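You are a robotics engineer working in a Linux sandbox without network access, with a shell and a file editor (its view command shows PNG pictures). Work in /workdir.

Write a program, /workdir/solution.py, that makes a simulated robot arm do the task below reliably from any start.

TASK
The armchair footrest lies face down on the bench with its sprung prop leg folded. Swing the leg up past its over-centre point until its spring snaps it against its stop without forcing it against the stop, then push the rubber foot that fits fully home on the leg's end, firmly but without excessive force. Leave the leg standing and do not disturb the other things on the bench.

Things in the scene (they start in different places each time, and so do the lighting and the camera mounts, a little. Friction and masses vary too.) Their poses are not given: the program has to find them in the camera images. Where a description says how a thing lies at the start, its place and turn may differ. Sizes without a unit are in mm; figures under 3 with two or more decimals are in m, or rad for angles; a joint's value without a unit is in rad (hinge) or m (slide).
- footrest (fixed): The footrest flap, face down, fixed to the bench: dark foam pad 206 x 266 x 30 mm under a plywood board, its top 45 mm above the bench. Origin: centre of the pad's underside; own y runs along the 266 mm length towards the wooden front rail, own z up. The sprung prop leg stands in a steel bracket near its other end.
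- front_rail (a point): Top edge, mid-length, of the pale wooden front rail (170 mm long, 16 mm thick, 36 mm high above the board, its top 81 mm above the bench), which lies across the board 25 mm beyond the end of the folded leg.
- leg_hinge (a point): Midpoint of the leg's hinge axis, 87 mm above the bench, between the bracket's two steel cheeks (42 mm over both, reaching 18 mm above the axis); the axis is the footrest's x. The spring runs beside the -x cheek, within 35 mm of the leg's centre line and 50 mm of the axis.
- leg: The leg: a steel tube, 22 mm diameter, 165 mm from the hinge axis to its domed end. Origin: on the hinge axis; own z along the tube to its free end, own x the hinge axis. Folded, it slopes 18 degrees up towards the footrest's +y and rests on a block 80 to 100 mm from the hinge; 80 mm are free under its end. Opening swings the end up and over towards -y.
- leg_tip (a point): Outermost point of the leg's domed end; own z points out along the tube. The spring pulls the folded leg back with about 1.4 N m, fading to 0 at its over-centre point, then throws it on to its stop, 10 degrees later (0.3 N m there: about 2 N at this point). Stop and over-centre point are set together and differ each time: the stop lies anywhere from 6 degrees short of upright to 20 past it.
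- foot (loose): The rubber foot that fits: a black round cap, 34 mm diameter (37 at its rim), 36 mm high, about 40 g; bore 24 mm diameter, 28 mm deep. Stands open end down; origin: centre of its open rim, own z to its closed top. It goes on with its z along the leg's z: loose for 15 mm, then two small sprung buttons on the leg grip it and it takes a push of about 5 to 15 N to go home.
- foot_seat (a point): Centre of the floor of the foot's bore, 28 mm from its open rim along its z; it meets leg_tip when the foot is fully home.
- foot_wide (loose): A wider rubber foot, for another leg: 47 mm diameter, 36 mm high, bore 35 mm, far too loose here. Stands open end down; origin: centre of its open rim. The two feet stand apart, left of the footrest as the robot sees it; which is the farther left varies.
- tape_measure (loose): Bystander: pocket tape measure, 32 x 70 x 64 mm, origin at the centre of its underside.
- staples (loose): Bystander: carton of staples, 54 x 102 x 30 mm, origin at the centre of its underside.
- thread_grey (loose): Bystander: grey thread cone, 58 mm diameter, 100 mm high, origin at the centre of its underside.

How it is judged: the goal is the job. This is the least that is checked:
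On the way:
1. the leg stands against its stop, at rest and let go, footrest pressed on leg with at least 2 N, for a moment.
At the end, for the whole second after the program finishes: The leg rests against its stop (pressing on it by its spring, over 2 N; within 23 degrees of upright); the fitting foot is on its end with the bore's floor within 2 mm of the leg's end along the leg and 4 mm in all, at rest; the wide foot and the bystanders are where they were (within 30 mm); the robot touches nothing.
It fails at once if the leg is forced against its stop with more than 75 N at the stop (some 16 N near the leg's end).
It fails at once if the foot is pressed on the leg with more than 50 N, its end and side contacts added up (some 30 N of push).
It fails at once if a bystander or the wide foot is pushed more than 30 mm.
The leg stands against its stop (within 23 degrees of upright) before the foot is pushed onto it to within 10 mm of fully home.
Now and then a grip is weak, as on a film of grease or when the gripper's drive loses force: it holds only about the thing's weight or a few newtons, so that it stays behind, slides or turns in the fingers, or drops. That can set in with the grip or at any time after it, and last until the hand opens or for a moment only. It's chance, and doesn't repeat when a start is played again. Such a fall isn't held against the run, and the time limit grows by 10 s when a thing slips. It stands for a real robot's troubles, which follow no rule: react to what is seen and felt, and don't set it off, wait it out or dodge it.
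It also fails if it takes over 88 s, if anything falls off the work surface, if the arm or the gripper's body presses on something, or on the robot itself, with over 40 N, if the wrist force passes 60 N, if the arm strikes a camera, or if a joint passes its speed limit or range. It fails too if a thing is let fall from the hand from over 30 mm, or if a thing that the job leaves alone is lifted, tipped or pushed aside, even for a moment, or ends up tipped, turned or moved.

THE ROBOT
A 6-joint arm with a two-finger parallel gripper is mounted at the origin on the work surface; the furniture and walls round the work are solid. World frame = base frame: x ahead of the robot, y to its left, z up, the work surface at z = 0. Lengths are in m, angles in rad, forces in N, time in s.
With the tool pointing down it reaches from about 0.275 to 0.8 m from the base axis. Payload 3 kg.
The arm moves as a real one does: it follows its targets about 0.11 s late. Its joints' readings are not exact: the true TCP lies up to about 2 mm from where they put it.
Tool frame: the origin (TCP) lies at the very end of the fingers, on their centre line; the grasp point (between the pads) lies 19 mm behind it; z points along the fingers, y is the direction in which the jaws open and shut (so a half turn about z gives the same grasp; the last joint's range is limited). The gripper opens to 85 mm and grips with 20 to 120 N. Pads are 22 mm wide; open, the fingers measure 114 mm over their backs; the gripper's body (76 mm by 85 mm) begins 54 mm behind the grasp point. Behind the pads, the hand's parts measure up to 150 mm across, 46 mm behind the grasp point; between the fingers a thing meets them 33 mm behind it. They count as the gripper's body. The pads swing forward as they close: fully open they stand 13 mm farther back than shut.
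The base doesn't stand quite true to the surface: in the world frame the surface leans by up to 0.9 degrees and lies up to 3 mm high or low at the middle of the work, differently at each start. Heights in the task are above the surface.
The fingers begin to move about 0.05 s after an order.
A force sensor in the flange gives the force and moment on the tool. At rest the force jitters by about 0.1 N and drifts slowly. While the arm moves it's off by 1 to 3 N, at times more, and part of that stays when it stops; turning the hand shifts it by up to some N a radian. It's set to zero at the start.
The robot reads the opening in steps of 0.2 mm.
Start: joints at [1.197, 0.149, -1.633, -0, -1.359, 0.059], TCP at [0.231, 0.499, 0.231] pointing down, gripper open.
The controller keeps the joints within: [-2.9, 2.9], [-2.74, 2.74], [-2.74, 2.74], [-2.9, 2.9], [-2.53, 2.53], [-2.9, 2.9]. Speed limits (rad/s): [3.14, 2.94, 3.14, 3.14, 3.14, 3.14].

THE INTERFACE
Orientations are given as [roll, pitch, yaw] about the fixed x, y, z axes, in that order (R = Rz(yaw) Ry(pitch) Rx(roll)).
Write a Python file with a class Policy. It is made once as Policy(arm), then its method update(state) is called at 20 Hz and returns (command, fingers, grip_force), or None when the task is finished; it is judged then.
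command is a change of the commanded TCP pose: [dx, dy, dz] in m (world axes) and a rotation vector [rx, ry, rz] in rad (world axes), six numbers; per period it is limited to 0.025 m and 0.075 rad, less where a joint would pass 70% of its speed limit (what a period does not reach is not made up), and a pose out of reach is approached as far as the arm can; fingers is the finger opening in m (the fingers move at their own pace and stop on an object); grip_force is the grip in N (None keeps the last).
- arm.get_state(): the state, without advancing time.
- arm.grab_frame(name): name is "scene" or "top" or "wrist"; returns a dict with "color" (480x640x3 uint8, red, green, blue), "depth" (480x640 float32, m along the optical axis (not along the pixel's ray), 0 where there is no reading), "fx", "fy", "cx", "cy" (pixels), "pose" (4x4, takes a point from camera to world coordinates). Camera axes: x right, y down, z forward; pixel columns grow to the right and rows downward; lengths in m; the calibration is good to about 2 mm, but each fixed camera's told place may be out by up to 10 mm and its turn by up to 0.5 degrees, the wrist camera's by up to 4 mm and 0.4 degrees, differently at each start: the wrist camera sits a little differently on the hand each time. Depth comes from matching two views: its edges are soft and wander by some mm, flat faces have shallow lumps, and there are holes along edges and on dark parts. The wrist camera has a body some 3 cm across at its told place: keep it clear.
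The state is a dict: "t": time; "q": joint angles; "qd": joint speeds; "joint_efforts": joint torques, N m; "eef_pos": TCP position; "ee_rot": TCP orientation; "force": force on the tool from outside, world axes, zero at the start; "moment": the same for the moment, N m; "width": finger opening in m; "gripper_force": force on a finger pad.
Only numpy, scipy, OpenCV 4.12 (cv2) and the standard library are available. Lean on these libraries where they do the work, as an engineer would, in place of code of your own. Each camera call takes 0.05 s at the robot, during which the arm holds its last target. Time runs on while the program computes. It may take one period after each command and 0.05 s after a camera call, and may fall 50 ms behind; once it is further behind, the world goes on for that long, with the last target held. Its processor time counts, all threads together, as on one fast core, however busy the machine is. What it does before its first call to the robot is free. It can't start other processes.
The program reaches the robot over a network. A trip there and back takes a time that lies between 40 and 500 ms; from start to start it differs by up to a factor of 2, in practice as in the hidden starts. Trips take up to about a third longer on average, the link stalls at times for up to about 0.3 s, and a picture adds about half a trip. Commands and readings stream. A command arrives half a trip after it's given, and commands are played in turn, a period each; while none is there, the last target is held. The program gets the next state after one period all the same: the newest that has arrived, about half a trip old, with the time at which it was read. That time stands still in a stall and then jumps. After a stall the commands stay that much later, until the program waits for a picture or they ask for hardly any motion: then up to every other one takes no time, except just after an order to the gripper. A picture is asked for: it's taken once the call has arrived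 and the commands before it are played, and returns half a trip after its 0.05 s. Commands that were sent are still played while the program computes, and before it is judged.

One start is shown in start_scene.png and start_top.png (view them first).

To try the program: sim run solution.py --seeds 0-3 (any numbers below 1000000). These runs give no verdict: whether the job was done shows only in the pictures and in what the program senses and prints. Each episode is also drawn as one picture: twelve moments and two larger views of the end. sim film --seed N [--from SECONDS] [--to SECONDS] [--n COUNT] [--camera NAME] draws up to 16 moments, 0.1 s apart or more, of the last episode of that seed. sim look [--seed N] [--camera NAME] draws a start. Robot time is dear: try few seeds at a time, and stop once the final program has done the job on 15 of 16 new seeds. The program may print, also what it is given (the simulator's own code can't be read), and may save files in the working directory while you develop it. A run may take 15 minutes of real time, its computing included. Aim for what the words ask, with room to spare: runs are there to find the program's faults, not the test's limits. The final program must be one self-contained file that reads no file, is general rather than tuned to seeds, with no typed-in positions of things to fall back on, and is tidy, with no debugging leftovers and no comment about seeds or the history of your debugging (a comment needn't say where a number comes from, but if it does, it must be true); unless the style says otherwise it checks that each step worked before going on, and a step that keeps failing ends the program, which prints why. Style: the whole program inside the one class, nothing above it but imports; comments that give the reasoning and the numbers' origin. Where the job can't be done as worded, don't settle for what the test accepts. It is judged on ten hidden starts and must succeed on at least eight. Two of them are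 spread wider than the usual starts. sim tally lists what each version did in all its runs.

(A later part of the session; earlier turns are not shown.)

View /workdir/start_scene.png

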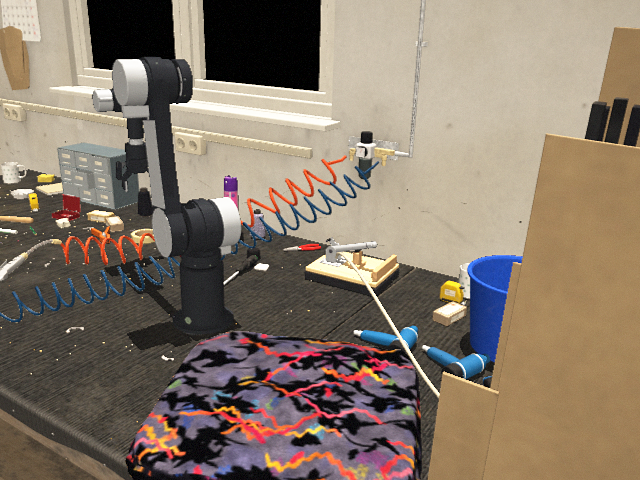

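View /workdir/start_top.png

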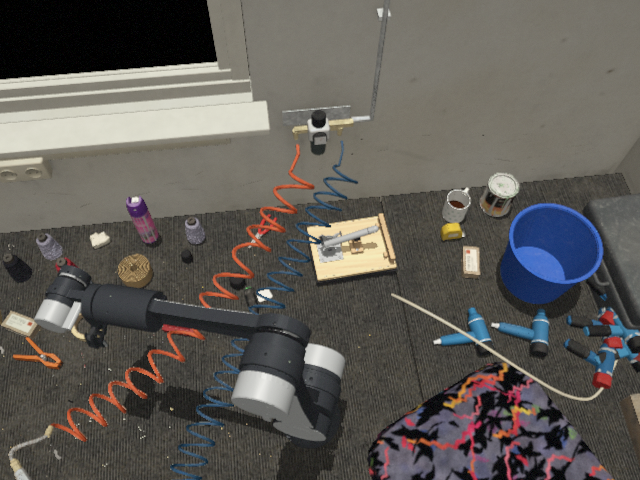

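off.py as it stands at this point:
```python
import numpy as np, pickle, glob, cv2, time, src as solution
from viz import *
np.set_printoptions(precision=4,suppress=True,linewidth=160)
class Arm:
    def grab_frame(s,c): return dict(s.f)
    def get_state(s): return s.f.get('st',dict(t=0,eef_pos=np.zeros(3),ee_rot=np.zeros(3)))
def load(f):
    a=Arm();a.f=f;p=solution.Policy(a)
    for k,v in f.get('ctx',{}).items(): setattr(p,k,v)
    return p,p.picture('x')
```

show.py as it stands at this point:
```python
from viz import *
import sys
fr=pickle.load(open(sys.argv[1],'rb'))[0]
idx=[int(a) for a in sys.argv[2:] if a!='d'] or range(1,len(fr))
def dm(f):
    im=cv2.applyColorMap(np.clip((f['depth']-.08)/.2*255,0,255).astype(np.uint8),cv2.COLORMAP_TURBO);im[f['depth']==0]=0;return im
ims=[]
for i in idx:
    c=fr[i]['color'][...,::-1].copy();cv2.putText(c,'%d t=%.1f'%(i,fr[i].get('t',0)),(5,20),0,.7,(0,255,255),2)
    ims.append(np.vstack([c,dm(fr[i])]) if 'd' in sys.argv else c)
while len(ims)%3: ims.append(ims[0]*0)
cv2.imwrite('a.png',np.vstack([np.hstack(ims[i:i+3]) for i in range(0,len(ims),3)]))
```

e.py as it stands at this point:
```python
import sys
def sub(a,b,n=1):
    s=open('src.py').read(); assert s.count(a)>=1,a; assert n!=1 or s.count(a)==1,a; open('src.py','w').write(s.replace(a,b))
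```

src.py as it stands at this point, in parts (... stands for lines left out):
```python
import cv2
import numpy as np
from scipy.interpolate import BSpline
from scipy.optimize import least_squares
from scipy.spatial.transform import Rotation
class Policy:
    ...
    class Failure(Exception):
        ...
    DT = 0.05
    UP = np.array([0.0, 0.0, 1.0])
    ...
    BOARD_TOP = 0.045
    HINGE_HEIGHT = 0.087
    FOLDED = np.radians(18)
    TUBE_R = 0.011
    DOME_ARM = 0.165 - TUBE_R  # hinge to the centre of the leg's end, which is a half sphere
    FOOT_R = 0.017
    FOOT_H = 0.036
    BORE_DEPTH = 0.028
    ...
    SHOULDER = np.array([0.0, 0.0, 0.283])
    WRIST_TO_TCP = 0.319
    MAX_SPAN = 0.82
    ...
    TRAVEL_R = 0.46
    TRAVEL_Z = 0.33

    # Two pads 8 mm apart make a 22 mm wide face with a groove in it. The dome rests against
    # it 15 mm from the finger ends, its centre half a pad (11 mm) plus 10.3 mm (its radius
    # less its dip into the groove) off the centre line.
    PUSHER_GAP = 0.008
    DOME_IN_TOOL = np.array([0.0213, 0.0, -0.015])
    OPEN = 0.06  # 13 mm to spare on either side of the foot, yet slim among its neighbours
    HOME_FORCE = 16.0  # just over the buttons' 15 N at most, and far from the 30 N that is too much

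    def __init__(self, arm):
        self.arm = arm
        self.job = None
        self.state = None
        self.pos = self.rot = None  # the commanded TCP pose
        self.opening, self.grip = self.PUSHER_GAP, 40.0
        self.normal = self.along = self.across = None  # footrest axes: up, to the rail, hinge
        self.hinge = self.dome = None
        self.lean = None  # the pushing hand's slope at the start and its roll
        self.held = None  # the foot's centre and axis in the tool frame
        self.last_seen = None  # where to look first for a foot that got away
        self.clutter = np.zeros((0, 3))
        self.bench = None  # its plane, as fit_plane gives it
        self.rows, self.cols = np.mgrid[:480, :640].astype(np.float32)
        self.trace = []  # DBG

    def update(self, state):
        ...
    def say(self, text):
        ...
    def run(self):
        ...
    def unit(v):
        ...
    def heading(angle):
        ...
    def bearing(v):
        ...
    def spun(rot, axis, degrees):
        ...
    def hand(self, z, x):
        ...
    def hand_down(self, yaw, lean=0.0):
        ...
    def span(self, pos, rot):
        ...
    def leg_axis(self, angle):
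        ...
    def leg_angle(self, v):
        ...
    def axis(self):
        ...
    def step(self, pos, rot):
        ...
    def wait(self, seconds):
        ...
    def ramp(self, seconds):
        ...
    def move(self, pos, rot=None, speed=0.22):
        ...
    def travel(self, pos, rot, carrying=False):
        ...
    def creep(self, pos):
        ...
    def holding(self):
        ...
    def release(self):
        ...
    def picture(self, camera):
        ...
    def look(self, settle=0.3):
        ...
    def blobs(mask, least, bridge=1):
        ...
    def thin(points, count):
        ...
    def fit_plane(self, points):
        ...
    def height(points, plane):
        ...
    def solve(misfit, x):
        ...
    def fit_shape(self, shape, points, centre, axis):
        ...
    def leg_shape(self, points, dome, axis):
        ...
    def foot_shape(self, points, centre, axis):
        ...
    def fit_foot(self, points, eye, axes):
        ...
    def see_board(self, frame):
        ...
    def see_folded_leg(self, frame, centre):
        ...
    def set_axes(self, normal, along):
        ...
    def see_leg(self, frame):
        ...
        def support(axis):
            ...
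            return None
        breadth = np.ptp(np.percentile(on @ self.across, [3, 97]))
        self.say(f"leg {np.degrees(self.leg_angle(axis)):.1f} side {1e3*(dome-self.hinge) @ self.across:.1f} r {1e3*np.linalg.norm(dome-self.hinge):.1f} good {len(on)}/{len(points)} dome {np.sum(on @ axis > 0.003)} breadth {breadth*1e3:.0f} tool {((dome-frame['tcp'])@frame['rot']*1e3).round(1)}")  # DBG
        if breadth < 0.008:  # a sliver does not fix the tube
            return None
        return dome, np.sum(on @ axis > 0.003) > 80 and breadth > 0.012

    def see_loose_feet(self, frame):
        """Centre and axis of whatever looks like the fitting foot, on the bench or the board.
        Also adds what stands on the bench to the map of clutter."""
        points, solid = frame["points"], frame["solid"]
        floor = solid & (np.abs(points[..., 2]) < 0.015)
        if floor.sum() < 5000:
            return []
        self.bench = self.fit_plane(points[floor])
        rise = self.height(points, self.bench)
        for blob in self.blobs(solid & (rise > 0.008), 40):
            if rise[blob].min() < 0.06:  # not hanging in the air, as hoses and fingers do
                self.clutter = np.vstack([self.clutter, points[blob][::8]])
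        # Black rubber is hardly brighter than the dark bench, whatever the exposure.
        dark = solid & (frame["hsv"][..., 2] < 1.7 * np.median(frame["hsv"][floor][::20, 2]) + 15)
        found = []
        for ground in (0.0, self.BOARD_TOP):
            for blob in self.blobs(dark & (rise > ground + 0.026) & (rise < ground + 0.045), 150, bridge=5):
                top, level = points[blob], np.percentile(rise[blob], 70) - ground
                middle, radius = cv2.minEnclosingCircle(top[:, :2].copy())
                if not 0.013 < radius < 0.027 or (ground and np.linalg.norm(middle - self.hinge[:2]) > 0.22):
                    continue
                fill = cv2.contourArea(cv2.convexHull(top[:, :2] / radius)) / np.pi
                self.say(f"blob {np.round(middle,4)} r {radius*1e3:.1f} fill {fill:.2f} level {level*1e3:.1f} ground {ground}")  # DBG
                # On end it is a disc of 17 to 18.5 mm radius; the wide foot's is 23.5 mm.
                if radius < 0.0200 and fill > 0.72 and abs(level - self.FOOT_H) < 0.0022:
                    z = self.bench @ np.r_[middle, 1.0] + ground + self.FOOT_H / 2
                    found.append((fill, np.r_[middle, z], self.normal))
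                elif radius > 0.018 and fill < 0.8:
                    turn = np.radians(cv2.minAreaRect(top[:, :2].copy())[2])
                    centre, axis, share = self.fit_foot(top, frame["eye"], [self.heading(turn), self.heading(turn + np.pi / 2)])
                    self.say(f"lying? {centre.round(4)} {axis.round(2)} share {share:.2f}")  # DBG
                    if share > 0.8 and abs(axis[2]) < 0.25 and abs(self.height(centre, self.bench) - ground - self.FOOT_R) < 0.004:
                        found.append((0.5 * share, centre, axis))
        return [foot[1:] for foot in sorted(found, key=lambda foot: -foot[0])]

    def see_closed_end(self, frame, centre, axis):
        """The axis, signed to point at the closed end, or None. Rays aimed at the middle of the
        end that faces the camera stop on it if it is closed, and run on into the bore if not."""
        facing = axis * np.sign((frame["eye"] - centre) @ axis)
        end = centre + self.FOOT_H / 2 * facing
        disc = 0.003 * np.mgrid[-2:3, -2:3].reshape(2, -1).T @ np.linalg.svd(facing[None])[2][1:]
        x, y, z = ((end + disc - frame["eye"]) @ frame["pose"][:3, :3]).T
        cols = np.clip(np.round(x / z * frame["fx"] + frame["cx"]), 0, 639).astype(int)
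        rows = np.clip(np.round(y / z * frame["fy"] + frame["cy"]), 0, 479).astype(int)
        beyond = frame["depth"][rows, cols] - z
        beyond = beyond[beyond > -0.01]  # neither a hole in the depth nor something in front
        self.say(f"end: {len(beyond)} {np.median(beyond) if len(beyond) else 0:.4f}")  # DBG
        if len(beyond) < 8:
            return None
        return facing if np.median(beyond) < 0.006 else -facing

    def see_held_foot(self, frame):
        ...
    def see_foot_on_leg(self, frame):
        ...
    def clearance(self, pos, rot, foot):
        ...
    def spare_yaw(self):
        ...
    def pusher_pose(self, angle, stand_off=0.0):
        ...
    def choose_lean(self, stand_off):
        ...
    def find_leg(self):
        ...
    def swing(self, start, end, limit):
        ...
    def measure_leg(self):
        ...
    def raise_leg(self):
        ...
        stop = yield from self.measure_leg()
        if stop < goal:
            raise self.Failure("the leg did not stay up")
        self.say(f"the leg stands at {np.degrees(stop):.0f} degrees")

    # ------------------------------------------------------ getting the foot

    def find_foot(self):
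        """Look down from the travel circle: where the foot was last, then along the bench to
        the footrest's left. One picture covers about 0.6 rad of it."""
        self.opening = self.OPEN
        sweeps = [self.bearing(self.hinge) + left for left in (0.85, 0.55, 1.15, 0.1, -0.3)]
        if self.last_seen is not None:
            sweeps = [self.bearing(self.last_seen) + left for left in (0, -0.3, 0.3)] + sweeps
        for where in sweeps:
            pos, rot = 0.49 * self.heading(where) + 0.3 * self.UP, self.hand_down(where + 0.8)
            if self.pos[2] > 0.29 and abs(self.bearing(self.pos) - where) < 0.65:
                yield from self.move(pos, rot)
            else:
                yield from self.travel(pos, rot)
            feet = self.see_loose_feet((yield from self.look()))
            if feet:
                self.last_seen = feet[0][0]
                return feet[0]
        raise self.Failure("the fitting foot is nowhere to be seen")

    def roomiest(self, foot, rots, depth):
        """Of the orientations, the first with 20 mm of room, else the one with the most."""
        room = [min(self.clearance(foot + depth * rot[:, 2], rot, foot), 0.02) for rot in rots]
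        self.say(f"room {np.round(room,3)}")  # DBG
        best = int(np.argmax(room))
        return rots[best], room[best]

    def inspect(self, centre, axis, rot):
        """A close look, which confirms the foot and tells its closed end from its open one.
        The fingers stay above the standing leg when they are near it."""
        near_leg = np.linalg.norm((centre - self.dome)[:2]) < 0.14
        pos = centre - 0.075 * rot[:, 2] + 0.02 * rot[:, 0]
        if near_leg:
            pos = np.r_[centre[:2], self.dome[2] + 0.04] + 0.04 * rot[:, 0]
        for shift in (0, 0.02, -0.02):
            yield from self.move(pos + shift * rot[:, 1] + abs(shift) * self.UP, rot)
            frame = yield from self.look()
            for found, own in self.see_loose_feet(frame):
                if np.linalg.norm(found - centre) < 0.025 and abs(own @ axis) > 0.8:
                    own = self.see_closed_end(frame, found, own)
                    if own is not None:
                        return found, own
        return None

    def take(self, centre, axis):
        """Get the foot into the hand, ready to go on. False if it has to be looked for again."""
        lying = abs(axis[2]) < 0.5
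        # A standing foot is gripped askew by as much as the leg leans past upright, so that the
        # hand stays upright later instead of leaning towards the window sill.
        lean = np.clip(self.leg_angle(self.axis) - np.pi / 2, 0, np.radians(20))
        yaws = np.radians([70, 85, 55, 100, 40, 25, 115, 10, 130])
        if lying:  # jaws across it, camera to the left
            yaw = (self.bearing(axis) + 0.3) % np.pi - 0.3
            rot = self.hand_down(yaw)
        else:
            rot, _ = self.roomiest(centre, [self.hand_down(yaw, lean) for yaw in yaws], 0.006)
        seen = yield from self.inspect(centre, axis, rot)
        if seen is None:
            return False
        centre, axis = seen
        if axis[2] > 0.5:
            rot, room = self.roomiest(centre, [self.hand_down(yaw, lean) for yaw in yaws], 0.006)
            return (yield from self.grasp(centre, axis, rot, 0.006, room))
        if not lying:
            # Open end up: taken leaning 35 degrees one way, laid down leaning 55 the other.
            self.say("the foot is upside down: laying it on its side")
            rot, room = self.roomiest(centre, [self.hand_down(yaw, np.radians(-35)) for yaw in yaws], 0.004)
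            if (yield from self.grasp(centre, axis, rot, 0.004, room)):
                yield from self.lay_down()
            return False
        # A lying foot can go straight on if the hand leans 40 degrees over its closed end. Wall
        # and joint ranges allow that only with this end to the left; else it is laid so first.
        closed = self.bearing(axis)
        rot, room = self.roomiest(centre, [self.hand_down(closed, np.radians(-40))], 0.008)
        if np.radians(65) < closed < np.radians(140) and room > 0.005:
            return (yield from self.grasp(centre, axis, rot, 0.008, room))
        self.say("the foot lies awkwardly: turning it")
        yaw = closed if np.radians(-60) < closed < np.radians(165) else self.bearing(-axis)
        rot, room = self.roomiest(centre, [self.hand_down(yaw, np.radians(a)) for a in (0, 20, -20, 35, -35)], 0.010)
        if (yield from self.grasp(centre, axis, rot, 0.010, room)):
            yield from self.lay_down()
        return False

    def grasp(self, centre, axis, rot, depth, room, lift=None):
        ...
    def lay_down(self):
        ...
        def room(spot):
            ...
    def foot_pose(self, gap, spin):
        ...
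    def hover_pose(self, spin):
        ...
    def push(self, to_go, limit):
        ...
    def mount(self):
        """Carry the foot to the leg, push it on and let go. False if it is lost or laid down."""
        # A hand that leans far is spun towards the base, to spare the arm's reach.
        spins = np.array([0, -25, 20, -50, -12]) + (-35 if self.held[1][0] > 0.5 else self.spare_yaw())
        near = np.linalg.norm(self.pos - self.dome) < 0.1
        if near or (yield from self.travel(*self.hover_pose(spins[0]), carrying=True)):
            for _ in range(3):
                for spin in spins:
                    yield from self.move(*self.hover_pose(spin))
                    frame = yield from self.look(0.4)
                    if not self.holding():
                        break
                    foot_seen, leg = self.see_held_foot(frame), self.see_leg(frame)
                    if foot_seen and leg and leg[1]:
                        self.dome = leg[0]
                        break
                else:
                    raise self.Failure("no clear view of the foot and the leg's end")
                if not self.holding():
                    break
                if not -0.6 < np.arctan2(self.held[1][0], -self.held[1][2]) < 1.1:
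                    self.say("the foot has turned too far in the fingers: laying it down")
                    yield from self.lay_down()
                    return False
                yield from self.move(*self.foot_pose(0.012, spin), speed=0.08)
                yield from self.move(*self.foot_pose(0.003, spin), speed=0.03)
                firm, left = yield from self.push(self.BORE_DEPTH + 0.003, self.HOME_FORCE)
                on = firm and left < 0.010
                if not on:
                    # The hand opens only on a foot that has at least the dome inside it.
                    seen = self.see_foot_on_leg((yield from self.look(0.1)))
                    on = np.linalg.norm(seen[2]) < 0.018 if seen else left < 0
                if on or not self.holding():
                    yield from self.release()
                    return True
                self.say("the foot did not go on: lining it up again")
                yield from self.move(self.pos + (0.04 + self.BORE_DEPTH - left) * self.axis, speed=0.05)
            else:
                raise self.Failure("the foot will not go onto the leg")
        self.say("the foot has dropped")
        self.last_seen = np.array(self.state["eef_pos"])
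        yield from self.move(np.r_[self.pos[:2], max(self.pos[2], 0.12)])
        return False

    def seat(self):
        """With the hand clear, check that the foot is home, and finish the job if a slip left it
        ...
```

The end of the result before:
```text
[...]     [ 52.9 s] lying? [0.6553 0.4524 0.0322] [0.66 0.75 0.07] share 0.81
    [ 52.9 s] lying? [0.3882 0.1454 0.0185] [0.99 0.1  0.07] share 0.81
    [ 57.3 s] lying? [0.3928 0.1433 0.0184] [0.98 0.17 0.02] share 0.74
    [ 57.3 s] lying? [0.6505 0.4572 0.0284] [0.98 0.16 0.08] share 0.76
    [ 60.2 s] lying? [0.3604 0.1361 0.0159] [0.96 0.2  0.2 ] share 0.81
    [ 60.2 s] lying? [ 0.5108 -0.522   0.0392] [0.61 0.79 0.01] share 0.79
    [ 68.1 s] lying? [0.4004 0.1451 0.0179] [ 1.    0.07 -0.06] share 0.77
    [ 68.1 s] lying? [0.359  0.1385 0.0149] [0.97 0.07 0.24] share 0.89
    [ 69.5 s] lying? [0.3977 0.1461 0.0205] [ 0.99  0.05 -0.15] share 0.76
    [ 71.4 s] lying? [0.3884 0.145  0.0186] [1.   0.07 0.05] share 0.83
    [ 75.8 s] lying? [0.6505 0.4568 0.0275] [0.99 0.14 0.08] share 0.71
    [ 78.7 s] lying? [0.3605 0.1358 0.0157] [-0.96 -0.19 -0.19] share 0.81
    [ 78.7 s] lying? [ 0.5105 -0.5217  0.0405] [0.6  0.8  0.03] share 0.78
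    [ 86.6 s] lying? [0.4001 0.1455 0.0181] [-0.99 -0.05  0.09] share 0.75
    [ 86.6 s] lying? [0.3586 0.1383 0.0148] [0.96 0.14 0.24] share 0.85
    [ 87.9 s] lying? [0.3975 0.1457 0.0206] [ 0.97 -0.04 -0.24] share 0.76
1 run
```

```bash
cd /workdir; python3 - <<'E'
from off import *
fr=pickle.load(open('data/r_415717.pkl','rb'))[0]
for i in range(-5,0):
    p,f=load(fr[i]);p.say=print;print(i,p.see_loose_feet(f),np.median(f['hsv'][f['solid']&(abs(f['points'][...,2])<.015)],axis=0))
E
python3 show.py data/r_415717.pkl -5 -4 -3; ls -t pics | head -5
```

View /workdir/a.png

```text
blob [0.523  0.3728] r 21.5 fill 0.46 level 36.1 ground 0.0
blob [0.5929 0.329 ] r 26.8 fill 0.32 level 39.6 ground 0.0
blob [0.4033 0.1447] r 14.8 fill 0.66 level 33.5 ground 0.0
blob [0.3797 0.2045] r 15.1 fill 0.49 level 36.0 ground 0.0
-5 [] [ 14.  34. 136.]
blob [ 0.5835 -0.1866] r 23.7 fill 0.17 level 36.8 ground 0.0
-4 [] [ 13.  42. 130.]
blob [0.524  0.3739] r 24.4 fill 0.86 level 36.2 ground 0.0
blob [0.6473 0.4572] r 26.4 fill 0.38 level 39.8 ground 0.0
blob [0.3734 0.2043] r 18.2 fill 0.53 level 36.2 ground 0.0
-3 [] [ 14.  35. 135.]
blob [ 0.477 -0.293] r 14.9 fill 0.11 level 40.0 ground 0.045
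-2 [] [17. 33. 56.]
blob [ 0.5016 -0.4848] r 15.2 fill 0.17 level 38.7 ground 0.0
-1 [] [17. 35. 54.]
film_30_12.png
film_29_16.png
film_28_15.png
film_27_14.png
film_26_13.png
```

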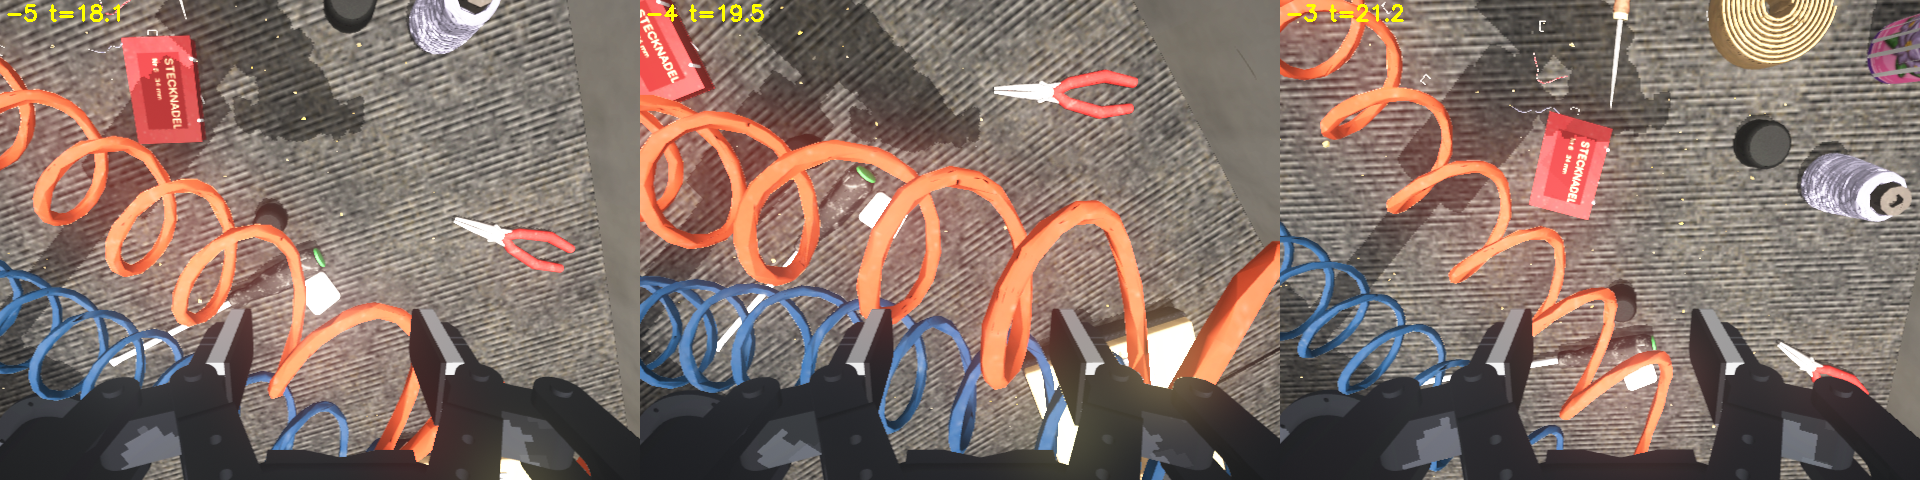

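```bash
cd /workdir; python3 - <<'E'
import cv2,numpy as np
ims=[cv2.imread('pics/%s.png'%n)[675:] for n in('film_27_14','film_29_16','film_30_12')]
cv2.imwrite('a.png',np.vstack([np.hstack([i[:,:600],cv2.resize(i[60:330,750:1110],None,fx=450/270,fy=450/270,interpolation=cv2.INTER_CUBIC)]) for i in ims]).clip(0,160)*1.59)
E
sim film --seed 16 --from 25.6 --to 27.4 --n 9 --camera wrist; cp pics/part_0_16.png b.png
```

View /workdir/a.png

View /workdir/b.png

```text
picture: /workdir/pics/part_1_16.png
[ WARN:0@0.588] global loadsave.cpp:1063 imwrite_ Unsupported depth image for selected encoder is fallbacked to CV_8U.
cp: cannot stat 'pics/part_0_16.png': No such file or directory
```

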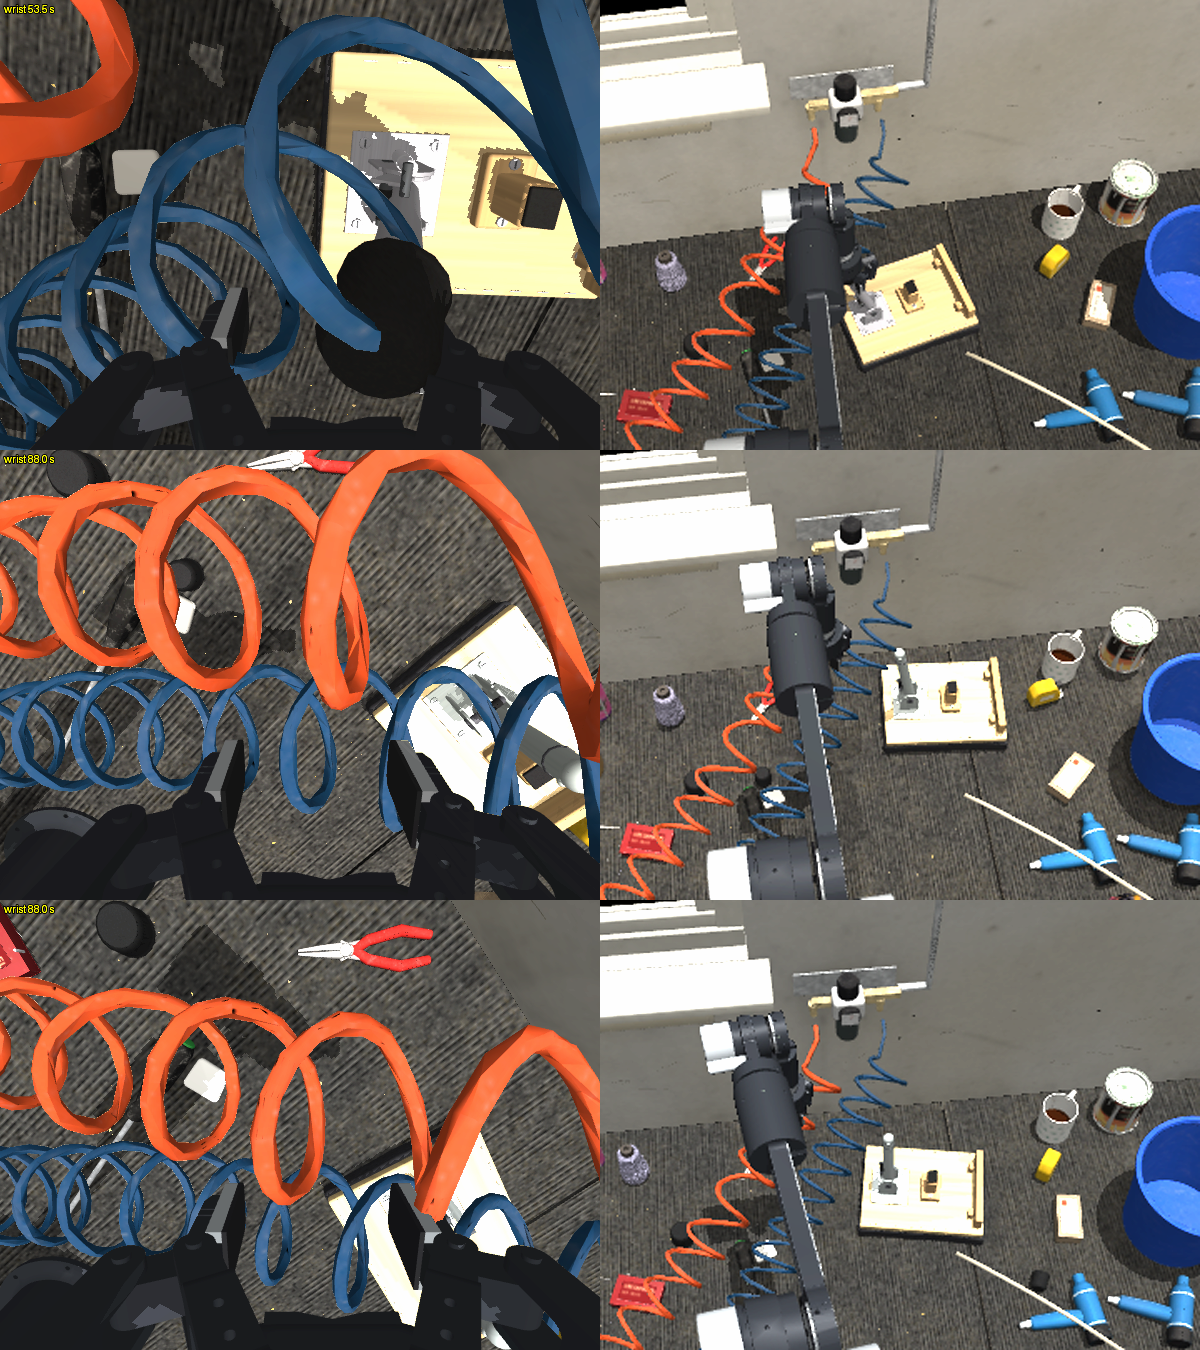

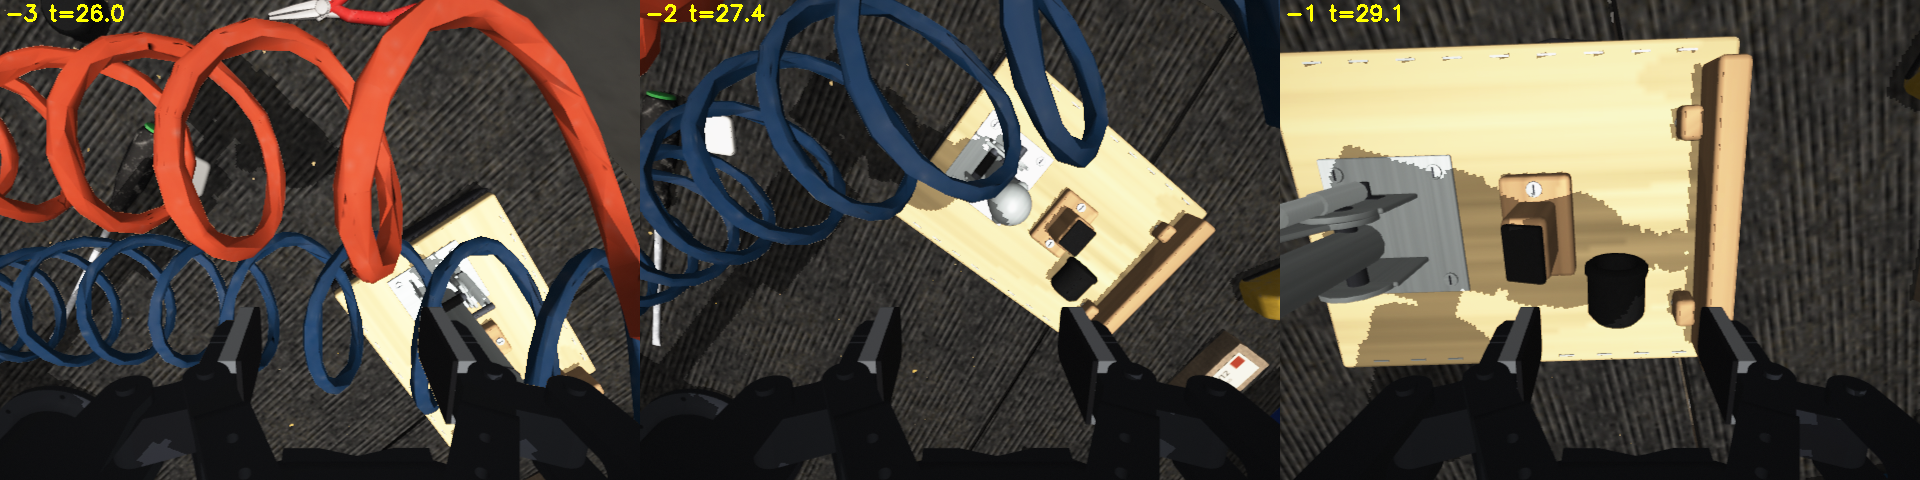

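```bash
cd /workdir; cp src.py src_v2.py; python3 - <<'E'
from e import sub
s=open('src.py').read()
def between(a,b): i=s.index(a); return s[i:s.index(b,i)]
sub(between('    def see_loose_feet(','    def see_closed_end('),'''    def foot_patterns(self):
        """How the foot looks from above, on end, upside down and lying: its axis, and zones of a
        height map with the heights (mm) each must show. A ring of low ground round it rules out
        the wide foot (23.5 mm in radius) and tool handles, which are as thick but longer."""
        x, y = 1000 * self.CELL * np.mgrid[-19:20, -19:20]
        r = np.hypot(x, y)
        top, low, crest, flank = (33.5, 38.5), (-99, 28), (31, 38.5), (23, 33)
        ring = ((r > 21) & (r < 26), low)
        patterns = [(self.UP, [(r < 12.5, top), ring]),
                    (-self.UP, [((r > 13) & (r < 16.5), top), (r < 9, low), ring])]
        for yaw in np.radians(np.arange(0, 180, 15)):
            a, b = x * np.cos(yaw) + y * np.sin(yaw), np.abs(y * np.cos(yaw) - x * np.sin(yaw))
            body = np.abs(a) < 13
            patterns.append((self.heading(yaw), [
                (body & (b < 6), crest), (body & (b > 11) & (b < 14), flank), (body & (b > 20) & (b < 25), low),
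                ((np.abs(a - 25) < 3) & (b < 12), low), ((np.abs(a + 25) < 3) & (b < 12), low)]))
        return patterns

    def see_loose_feet(self, frame):
        """Sightings of the fitting foot on the bench or the board, as (share in view, centre,
        axis), best first. Hidden cells of the height map count neither for nor against, so a
        foot half under a hose is still found. Also adds to the map of clutter."""
        points, solid = frame["points"], frame["solid"]
        floor = solid & (np.abs(points[..., 2]) < 0.015)
        if floor.sum() < 5000:
            return []
        self.bench = self.fit_plane(points[floor])
        rise = self.height(points, self.bench)
        for blob in self.blobs(solid & (rise > 0.008), 40):
            if rise[blob].min() < 0.06:  # not hanging in the air, as hoses and fingers do
                self.clutter = np.vstack([self.clutter, points[blob][::8]])
        # Black rubber is hardly brighter than the dark bench, whatever the exposure.
        dark = frame["hsv"][..., 2] < 1.7 * np.median(frame["hsv"][floor][::20, 2]) + 15
        keep = solid & (rise < 0.1)
        points, rise, dark = points[keep], rise[keep], dark[keep]
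        corner = points[:, :2].min(axis=0)
        cells = tuple(((points[:, :2] - corner) / self.CELL + 0.5).astype(int).T)
        heights = np.full((cells[0].max() + 1, cells[1].max() + 1), -np.inf, np.float32)
        np.maximum.at(heights, cells, rise)
        rubber = np.zeros(heights.shape, bool)
        rubber[cells[0][dark], cells[1][dark]] = True

        handled = self.held is not None  # until then it stands on the bench, open end down
        found = []
        for ground in (0.0, self.BOARD_TOP) if handled else (0.0,):
            level = 1000 * (heights - ground)
            for rows, cols in self.blobs(rubber & (level > 31) & (level < 38.5), 20, bridge=5):
                low = np.maximum([rows.min() - 20, cols.min() - 20], 0)
                if ground and np.linalg.norm(corner + self.CELL * low - self.hinge[:2]) > 0.3:
                    continue
                window = np.s_[low[0]:rows.max() + 21, low[1]:cols.max() + 21]
                matches = [(*self.match(zones, level[window], rubber[window]), axis)
                           for axis, zones in (self.patterns if handled else self.patterns[:1])]
                score, seen, cell, axis = max(matches, key=lambda match: match[0])
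                if score > 0:
                    place = corner + self.CELL * (low + cell)
                    near = dark & (rise > ground + 0.02) & (np.linalg.norm(points[:, :2] - place, axis=1) < 0.027)
                    foot = self.refine_foot(points[near].astype(float), place, axis, ground)
                    self.say(f"match {place.round(4)} {axis.round(2)} score {score:.2f} seen {seen:.2f} -> {foot}")  # DBG
                    if foot:
                        found.append((seen, *foot))
        return sorted(found, key=lambda foot: -foot[0])

    @staticmethod
    def match(zones, level, rubber):
        """Score (0 if nowhere), share in view and cell of a pattern's best place in a height map."""
        known = np.isfinite(level).astype(np.float32)
        score, views, possible = 0, [], True
        for zone, (least, most) in zones:
            kernel = zone.astype(np.float32) / np.float32(zone.sum())
            right = ((level > least) & (level < most) & (rubber | (least < 0))).astype(np.float32)
            agree, seen = (cv2.filter2D(m, -1, kernel, borderType=cv2.BORDER_CONSTANT) for m in (right, known))
            # A quarter of a zone may disagree: the foot can have come to rest against something.
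            possible = possible & (agree > 0.75 * seen - 0.01) & (seen > (0.25 if least > 0 else -1))
            score = score + (agree - 2 * (seen - agree)) * (1 if least > 0 else 0.5)
            views.append(seen)
        score = np.where(possible, score, 0) / sum(1 if span[0] > 0 else 0.5 for _, span in zones)
        cell = np.unravel_index(score.argmax(), score.shape)
        # The foot itself hides about a third of the ground round it.
        seen = min(views[0][cell], 1.5 * np.mean([v[cell] for v, (_, span) in zip(views, zones) if span[0] < 0]))
        return score[cell], seen, np.array(cell)

    def refine_foot(self, points, place, axis, ground):
        """Centre and axis from the points near a pattern's place, finer than the map's cells."""
        ground += self.bench @ np.r_[place, 1.0]
        if axis[2]:
            disc = points[(points[:, 2] > ground + 0.0335) & (np.linalg.norm(points[:, :2] - place, axis=1) < 0.021)]
            if len(disc) < 20:
                return None
            middle, _ = cv2.minEnclosingCircle(disc[:, :2].astype(np.float32))
            return np.r_[middle, ground + self.FOOT_H / 2], self.normal
        centre = np.r_[place, ground + self.FOOT_R]
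        points = points[self.foot_shape(points, centre, axis) < 0.005]
        if len(points) < 50:
            return None
        fitted, axis, on = self.fit_shape(self.foot_shape, self.thin(points, 400), centre, axis)
        if on.mean() < 0.7 or abs(axis[2]) > 0.25 or abs(fitted[2] - centre[2]) > 0.004:
            return None
        return fitted, axis

''')
sub('''        end = centre + self.FOOT_H / 2 * facing
''','''        end = centre + self.FOOT_H / 2 * facing
        if self.unit(frame["eye"] - end) @ facing < 0.2:  # seen too nearly edge on
            return None
''')
sub("    HOME_FORCE =","    CELL = 0.002  # of the height map: two pixels when seen from the travel circle\n    HOME_FORCE =")
sub("        self.rows, self.cols =","        self.patterns = self.foot_patterns()\n        self.rows, self.cols =")
sub(between('    def find_foot(','    def roomiest('),'''    def find_foot(self):
        """Centre and axis of the foot, from views down on the bench: where it was last, then to
        the footrest's left, then farther round. A picture covers about 0.6 rad. The views differ
        in radius too, to see past the hoses, which run along the travel circle."""
        self.opening = self.OPEN
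        if self.put:
            foot, self.put = self.put, None
            return foot
        views = [(self.bearing(self.hinge) + left, radius) for left, radius in (
            (0.95, 0.5), (0.8, 0.38), (1.2, 0.54), (0.6, 0.53), (0.2, 0.4), (-0.2, 0.5), (-0.6, 0.42))]
        if self.last_seen is not None:
            there = self.bearing(self.last_seen)
            views = [(there, 0.48)] + sorted(views, key=lambda view: abs(view[0] - there + 0.15))
        leads = []
        for count, (where, radius) in enumerate(views, 1):
            pos, rot = radius * self.heading(where) + 0.3 * self.UP, self.hand_down(where + 0.8)
            if self.pos[2] > 0.29 and abs(self.bearing(self.pos) - where) < 0.65:
                yield from self.move(pos, rot)
            else:
                yield from self.travel(pos, rot)
            leads += self.see_loose_feet((yield from self.look()))
            # A place that failed a close look is tried again only when there is nothing else.
            fresh = [lead for lead in leads if count == len(views)
                     or all(np.linalg.norm(lead[1] - place) > 0.025 for place in self.doubtful)]
            if fresh:
                seen, centre, axis = max(fresh, key=lambda lead: lead[0])
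                if seen > 0.6 or count >= 3:
                    return centre, axis
        raise self.Failure("the fitting foot is nowhere to be seen")

''')
sub(between('    def inspect(','    def take('),'''    def inspect(self, centre, axis, yaw):
        """A close look, from other sides if need be, which confirms the foot and tells its closed
        end from its open one. Returns its centre and the axis to its closed end, or None."""
        best = None
        for turn in (0, -0.6, 0.6, -1.2, 1.2) if abs(axis[2]) > 0.5 else (0, -0.6, 0.6):
            rot = self.hand_down(np.clip(yaw + turn, np.radians(-40), np.radians(150)))
            pos = centre + 0.075 * self.normal + 0.02 * rot[:, 0]
            if self.near_leg(centre):  # the fingers stay above it
                pos = np.r_[centre[:2], self.dome[2] + 0.05] + 0.04 * rot[:, 0]
            elif self.clearance(pos, rot, centre) < 0.015:
                pos = pos + 0.08 * self.UP
            if any(self.near_leg(p) for p in np.linspace(self.pos, pos, 20) if p[2] < self.dome[2] + 0.04):
                yield from self.move(np.r_[pos[:2], self.pos[2]], rot)  # over the leg, then down
            yield from self.move(pos, rot)
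            frame = yield from self.look()
            for seen, found, own in self.see_loose_feet(frame):
                if seen > (best[0] if best else 0.55) and np.linalg.norm(found - centre) < 0.025:
                    own = self.see_closed_end(frame, found, own)
                    if own is not None:
                        best = seen, found, own
            if best and best[0] > 0.8:
                break
        return best and best[1:]

''')
sub(between('        lying = abs(axis[2]) < 0.5\n','        # A standing foot is gripped'),'')
sub(between('        if lying:  # jaws across','        self.last_seen = centre'),'''        if abs(axis[2]) < 0.5:  # lying: the camera looks at one of its ends
            yaw = (self.bearing(axis) + 0.5) % np.pi - 0.5
        else:
            yaw = self.bearing(self.roomiest(centre, [self.hand_down(yaw, lean) for yaw in yaws], 0.006)[0][:, 0])
''')
sub("self.inspect(centre, axis, rot)","self.inspect(centre, axis, yaw)")
sub("        if lying:\n","        if axis[2] > -0.5:\n")
sub('''        self.last_seen = np.array(self.state["eef_pos"])
''','''        self.last_seen = np.array(self.state["eef_pos"])
        if self.near_leg(self.pos):  # it may have dropped onto the leg, which seat() will see
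            yield from self.release()
            yield from self.move(self.pos + 0.02 * self.UP)
            return True
''')
E
python3 - <<'E'
import sys; sys.path.insert(0,'/workdir')
from off import *
import os
for n in sorted(glob.glob('data/r_*'),key=os.path.getmtime)[3:]:
    fr=pickle.load(open(n,'rb'))[0];print(n)
    for i,g in enumerate(fr):
        if g['cam']!='wrist' or abs(g['st']['width']-.06)>.003 or g['ctx'].get('dome') is None or np.linalg.norm(g['tcp']-g['ctx']['dome'])<.07: continue
        p,f=load(g);p.held=1;p.say=lambda t:None;t=time.time();r=p.see_loose_feet(f);print('  ',i,round(time.time()-t,2),[(round(float(a),2),b.round(4),c.round(2)) for a,b,c in r])
E
```

```text
data/r_376766.pkl
   8 1.94 [(1.0, array([0.489 , 0.3465, 0.0157]), array([0., 0., 1.])), (0.53, array([0.4894, 0.3467, 0.0157]), array([0., 0., 1.])), (0.51, array([0.374 , 0.1387, 0.0165]), array([-0.99, -0.1 , -0.11]))]
   9 1.15 [(0.96, array([0.4925, 0.3469, 0.0162]), array([0., 0., 1.])), (0.55, array([0.4925, 0.3469, 0.0162]), array([0., 0., 1.]))]
data/r_416166.pkl
   5 1.77 [(1.0, array([0.4602, 0.2081, 0.018 ]), array([-0.  , -0.02,  1.  ])), (0.4, array([0.3968, 0.1488, 0.0172]), array([-0.  , -0.02,  1.  ]))]
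   6 1.11 [(1.0, array([0.4614, 0.2082, 0.018 ]), array([-0.  , -0.02,  1.  ]))]
data/r_417425.pkl
   5 2.2 [(1.0, array([0.4118, 0.2817, 0.017 ]), array([-0.02, -0.01,  1.  ])), (0.77, array([0.3675, 0.1376, 0.0134]), array([0.98, 0.13, 0.15])), (0.15, array([0.3706, 0.138 , 0.0138]), array([0.98, 0.16, 0.14]))]
   6 1.65 [(1.0, array([0.4134, 0.2825, 0.0167]), array([-0.02, -0.01,  1.  ]))]
data/r_407441.pkl
   7 2.26 [(1.0, array([0.4619, 0.292 , 0.0257]), array([-0.01, -0.01,  1.  ])), (0.31, array([0.3917, 0.1441, 0.0243]), array([0.95, 0.29, 0.13]))]
   8 1.14 [(1.0, array([0.4632, 0.2918, 0.0248]), array([-0.01, -0.01,  1.  ])), (0.63, array([0.4673, 0.1868, 0.024 ]), array([-0.01, -0.01,  1.  ]))]
data/r_391364.pkl
   11 2.71 [(1.0, array([0.4296, 0.3505, 0.024 ]), array([ 0.01, -0.  ,  1.  ]))]
   12 1.17 [(1.0, array([0.4286, 0.3476, 0.0241]), array([ 0.01, -0.  ,  1.  ]))]
data/r_408526.pkl
   10 2.76 [(1.0, array([0.5099, 0.309 , 0.0172]), array([ 0., -0.,  1.])), (0.82, array([0.3688, 0.1359, 0.0159]), array([0.97, 0.23, 0.06])), (0.16, array([0.3728, 0.1368, 0.0163]), array([0.98, 0.21, 0.06]))]
   11 1.17 [(1.0, array([0.51  , 0.3083, 0.0169]), array([ 0., -0.,  1.])), (0.79, array([0.4362, 0.3044, 0.0174]), array([ 0., -0.,  1.]))]
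data/r_398398.pkl
   9 1.78 [(1.0, array([0.433 , 0.3852, 0.0168]), array([ 0., -0.,  1.]))]
   10 1.49 [(1.0, array([0.4338, 0.3823, 0.016 ]), array([ 0., -0.,  1.]))]
data/r_385343.pkl
   8 2.55 [(1.0, array([0.518 , 0.3934, 0.0195]), array([ 0.01, -0.01,  1.  ])), (1.0, array([0.461 , 0.1767, 0.0187]), array([ 0.01, -0.01,  1.  ])), (0.75, array([0.3601, 0.1343, 0.0169]), array([0.95, 0.3 , 0.11]))]
   9 1.42 [(1.0, array([0.462 , 0.177 , 0.0186]), array([ 0.01, -0.01,  1.  ]))]
data/r_428225.pkl
   6 2.55 [(1.0, array([0.4894, 0.1469, 0.012 ]), array([-0.01,  0.01,  1.  ])), (0.88, array([0.3667, 0.1326, 0.0085]), array([0.98, 0.13, 0.14])), (0.18, array([0.3691, 0.1329, 0.0088]), array([0.99, 0.12, 0.13]))]
   7 2.0 [(1.0, array([0.4893, 0.1477, 0.0117]), array([-0.01,  0.01,  1.  ])), (0.95, array([0.3998, 0.1384, 0.0109]), array([-0.01,  0.01,  1.  ])), (0.32, array([0.4526, 0.2977, 0.0106]), array([-0.01,  0.01,  1.  ]))]
data/r_431864.pkl
   7 2.69 [(1.0, array([0.5958, 0.2527, 0.019 ]), array([-0.01,  0.  ,  1.  ])), (0.74, array([0.3642, 0.1381, 0.0158]), array([0.98, 0.14, 0.15])), (0.13, array([0.3753, 0.1405, 0.0171]), array([0.97, 0.21, 0.1 ]))]
   8 1.15 [(1.0, array([0.5987, 0.2541, 0.0195]), array([-0.01,  0.  ,  1.  ]))]
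   10 1.21 []
   12 1.3 [(0.99, array([ 0.4413, -0.2993,  0.0658]), array([ 0.98, -0.2 ,  0.07])), (0.58, array([ 0.4413, -0.2994,  0.0658]), array([-0.97,  0.23, -0.07]))]
data/r_377432.pkl
   5 2.23 [(1.0, array([0.5135, 0.2834, 0.0206]), array([ 0.  , -0.01,  1.  ])), (0.97, array([0.5211, 0.3648, 0.0212]), array([ 0.  , -0.01,  1.  ])), (0.25, array([0.375 , 0.1378, 0.018 ]), array([0.98, 0.15, 0.12]))]
   6 1.16 [(1.0, array([0.5129, 0.2815, 0.02  ]), array([ 0.  , -0.01,  1.  ]))]
   8 1.75 [(0.43, array([0.372 , 0.1355, 0.0181]), array([-0.99, -0.1 , -0.09]))]
   9 1.05 []
   10 1.66 [(1.0, array([0.5465, 0.2681, 0.0195]), array([-0.86,  0.51, -0.02])), (0.63, array([0.3967, 0.1393, 0.0203]), array([ 0.  , -0.01,  1.  ]))]
   11 3.19 [(1.0, array([0.5465, 0.2689, 0.0192]), array([-0.85,  0.52, -0.03])), (0.99, array([0.521 , 0.3664, 0.0211]), array([ 0.  , -0.01,  1.  ])), (0.2, array([0.374 , 0.1372, 0.0179]), array([0.98, 0.17, 0.11]))]
   12 1.83 [(1.0, array([0.5422, 0.2725, 0.0186]), array([-0.85,  0.52, -0.04]))]
   14 1.11 []
   15 1.63 [(0.54, array([ 0.502 , -0.0345,  0.0183]), array([-0.12,  0.99, -0.06]))]
   16 0.8 [(1.0, array([ 0.5005, -0.0295,  0.0178]), array([-0.15,  0.99, -0.05]))]
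data/r_415717.pkl
   8 3.26 [(0.88, array([0.36  , 0.1363, 0.0173]), array([0.97, 0.19, 0.16])), (0.83, array([0.5209, 0.3687, 0.0213]), array([-0.  , -0.01,  1.  ])), (0.5, array([0.3789, 0.2047, 0.0204]), array([-0.  , -0.01,  1.  ])), (0.22, array([0.3627, 0.1368, 0.0177]), array([0.97, 0.2 , 0.14]))]
   9 1.89 [(1.0, array([0.3943, 0.1442, 0.0198]), array([-0.  , -0.01,  1.  ])), (0.27, array([0.3846, 0.2112, 0.0204]), array([-0.  , -0.01,  1.  ]))]
   10 1.73 [(0.79, array([0.375 , 0.2045, 0.0206]), array([-0.  , -0.01,  1.  ])), (0.57, array([0.3735, 0.1377, 0.0188]), array([-0.98, -0.13, -0.12]))]
   11 1.3 []
   12 1.24 []
```

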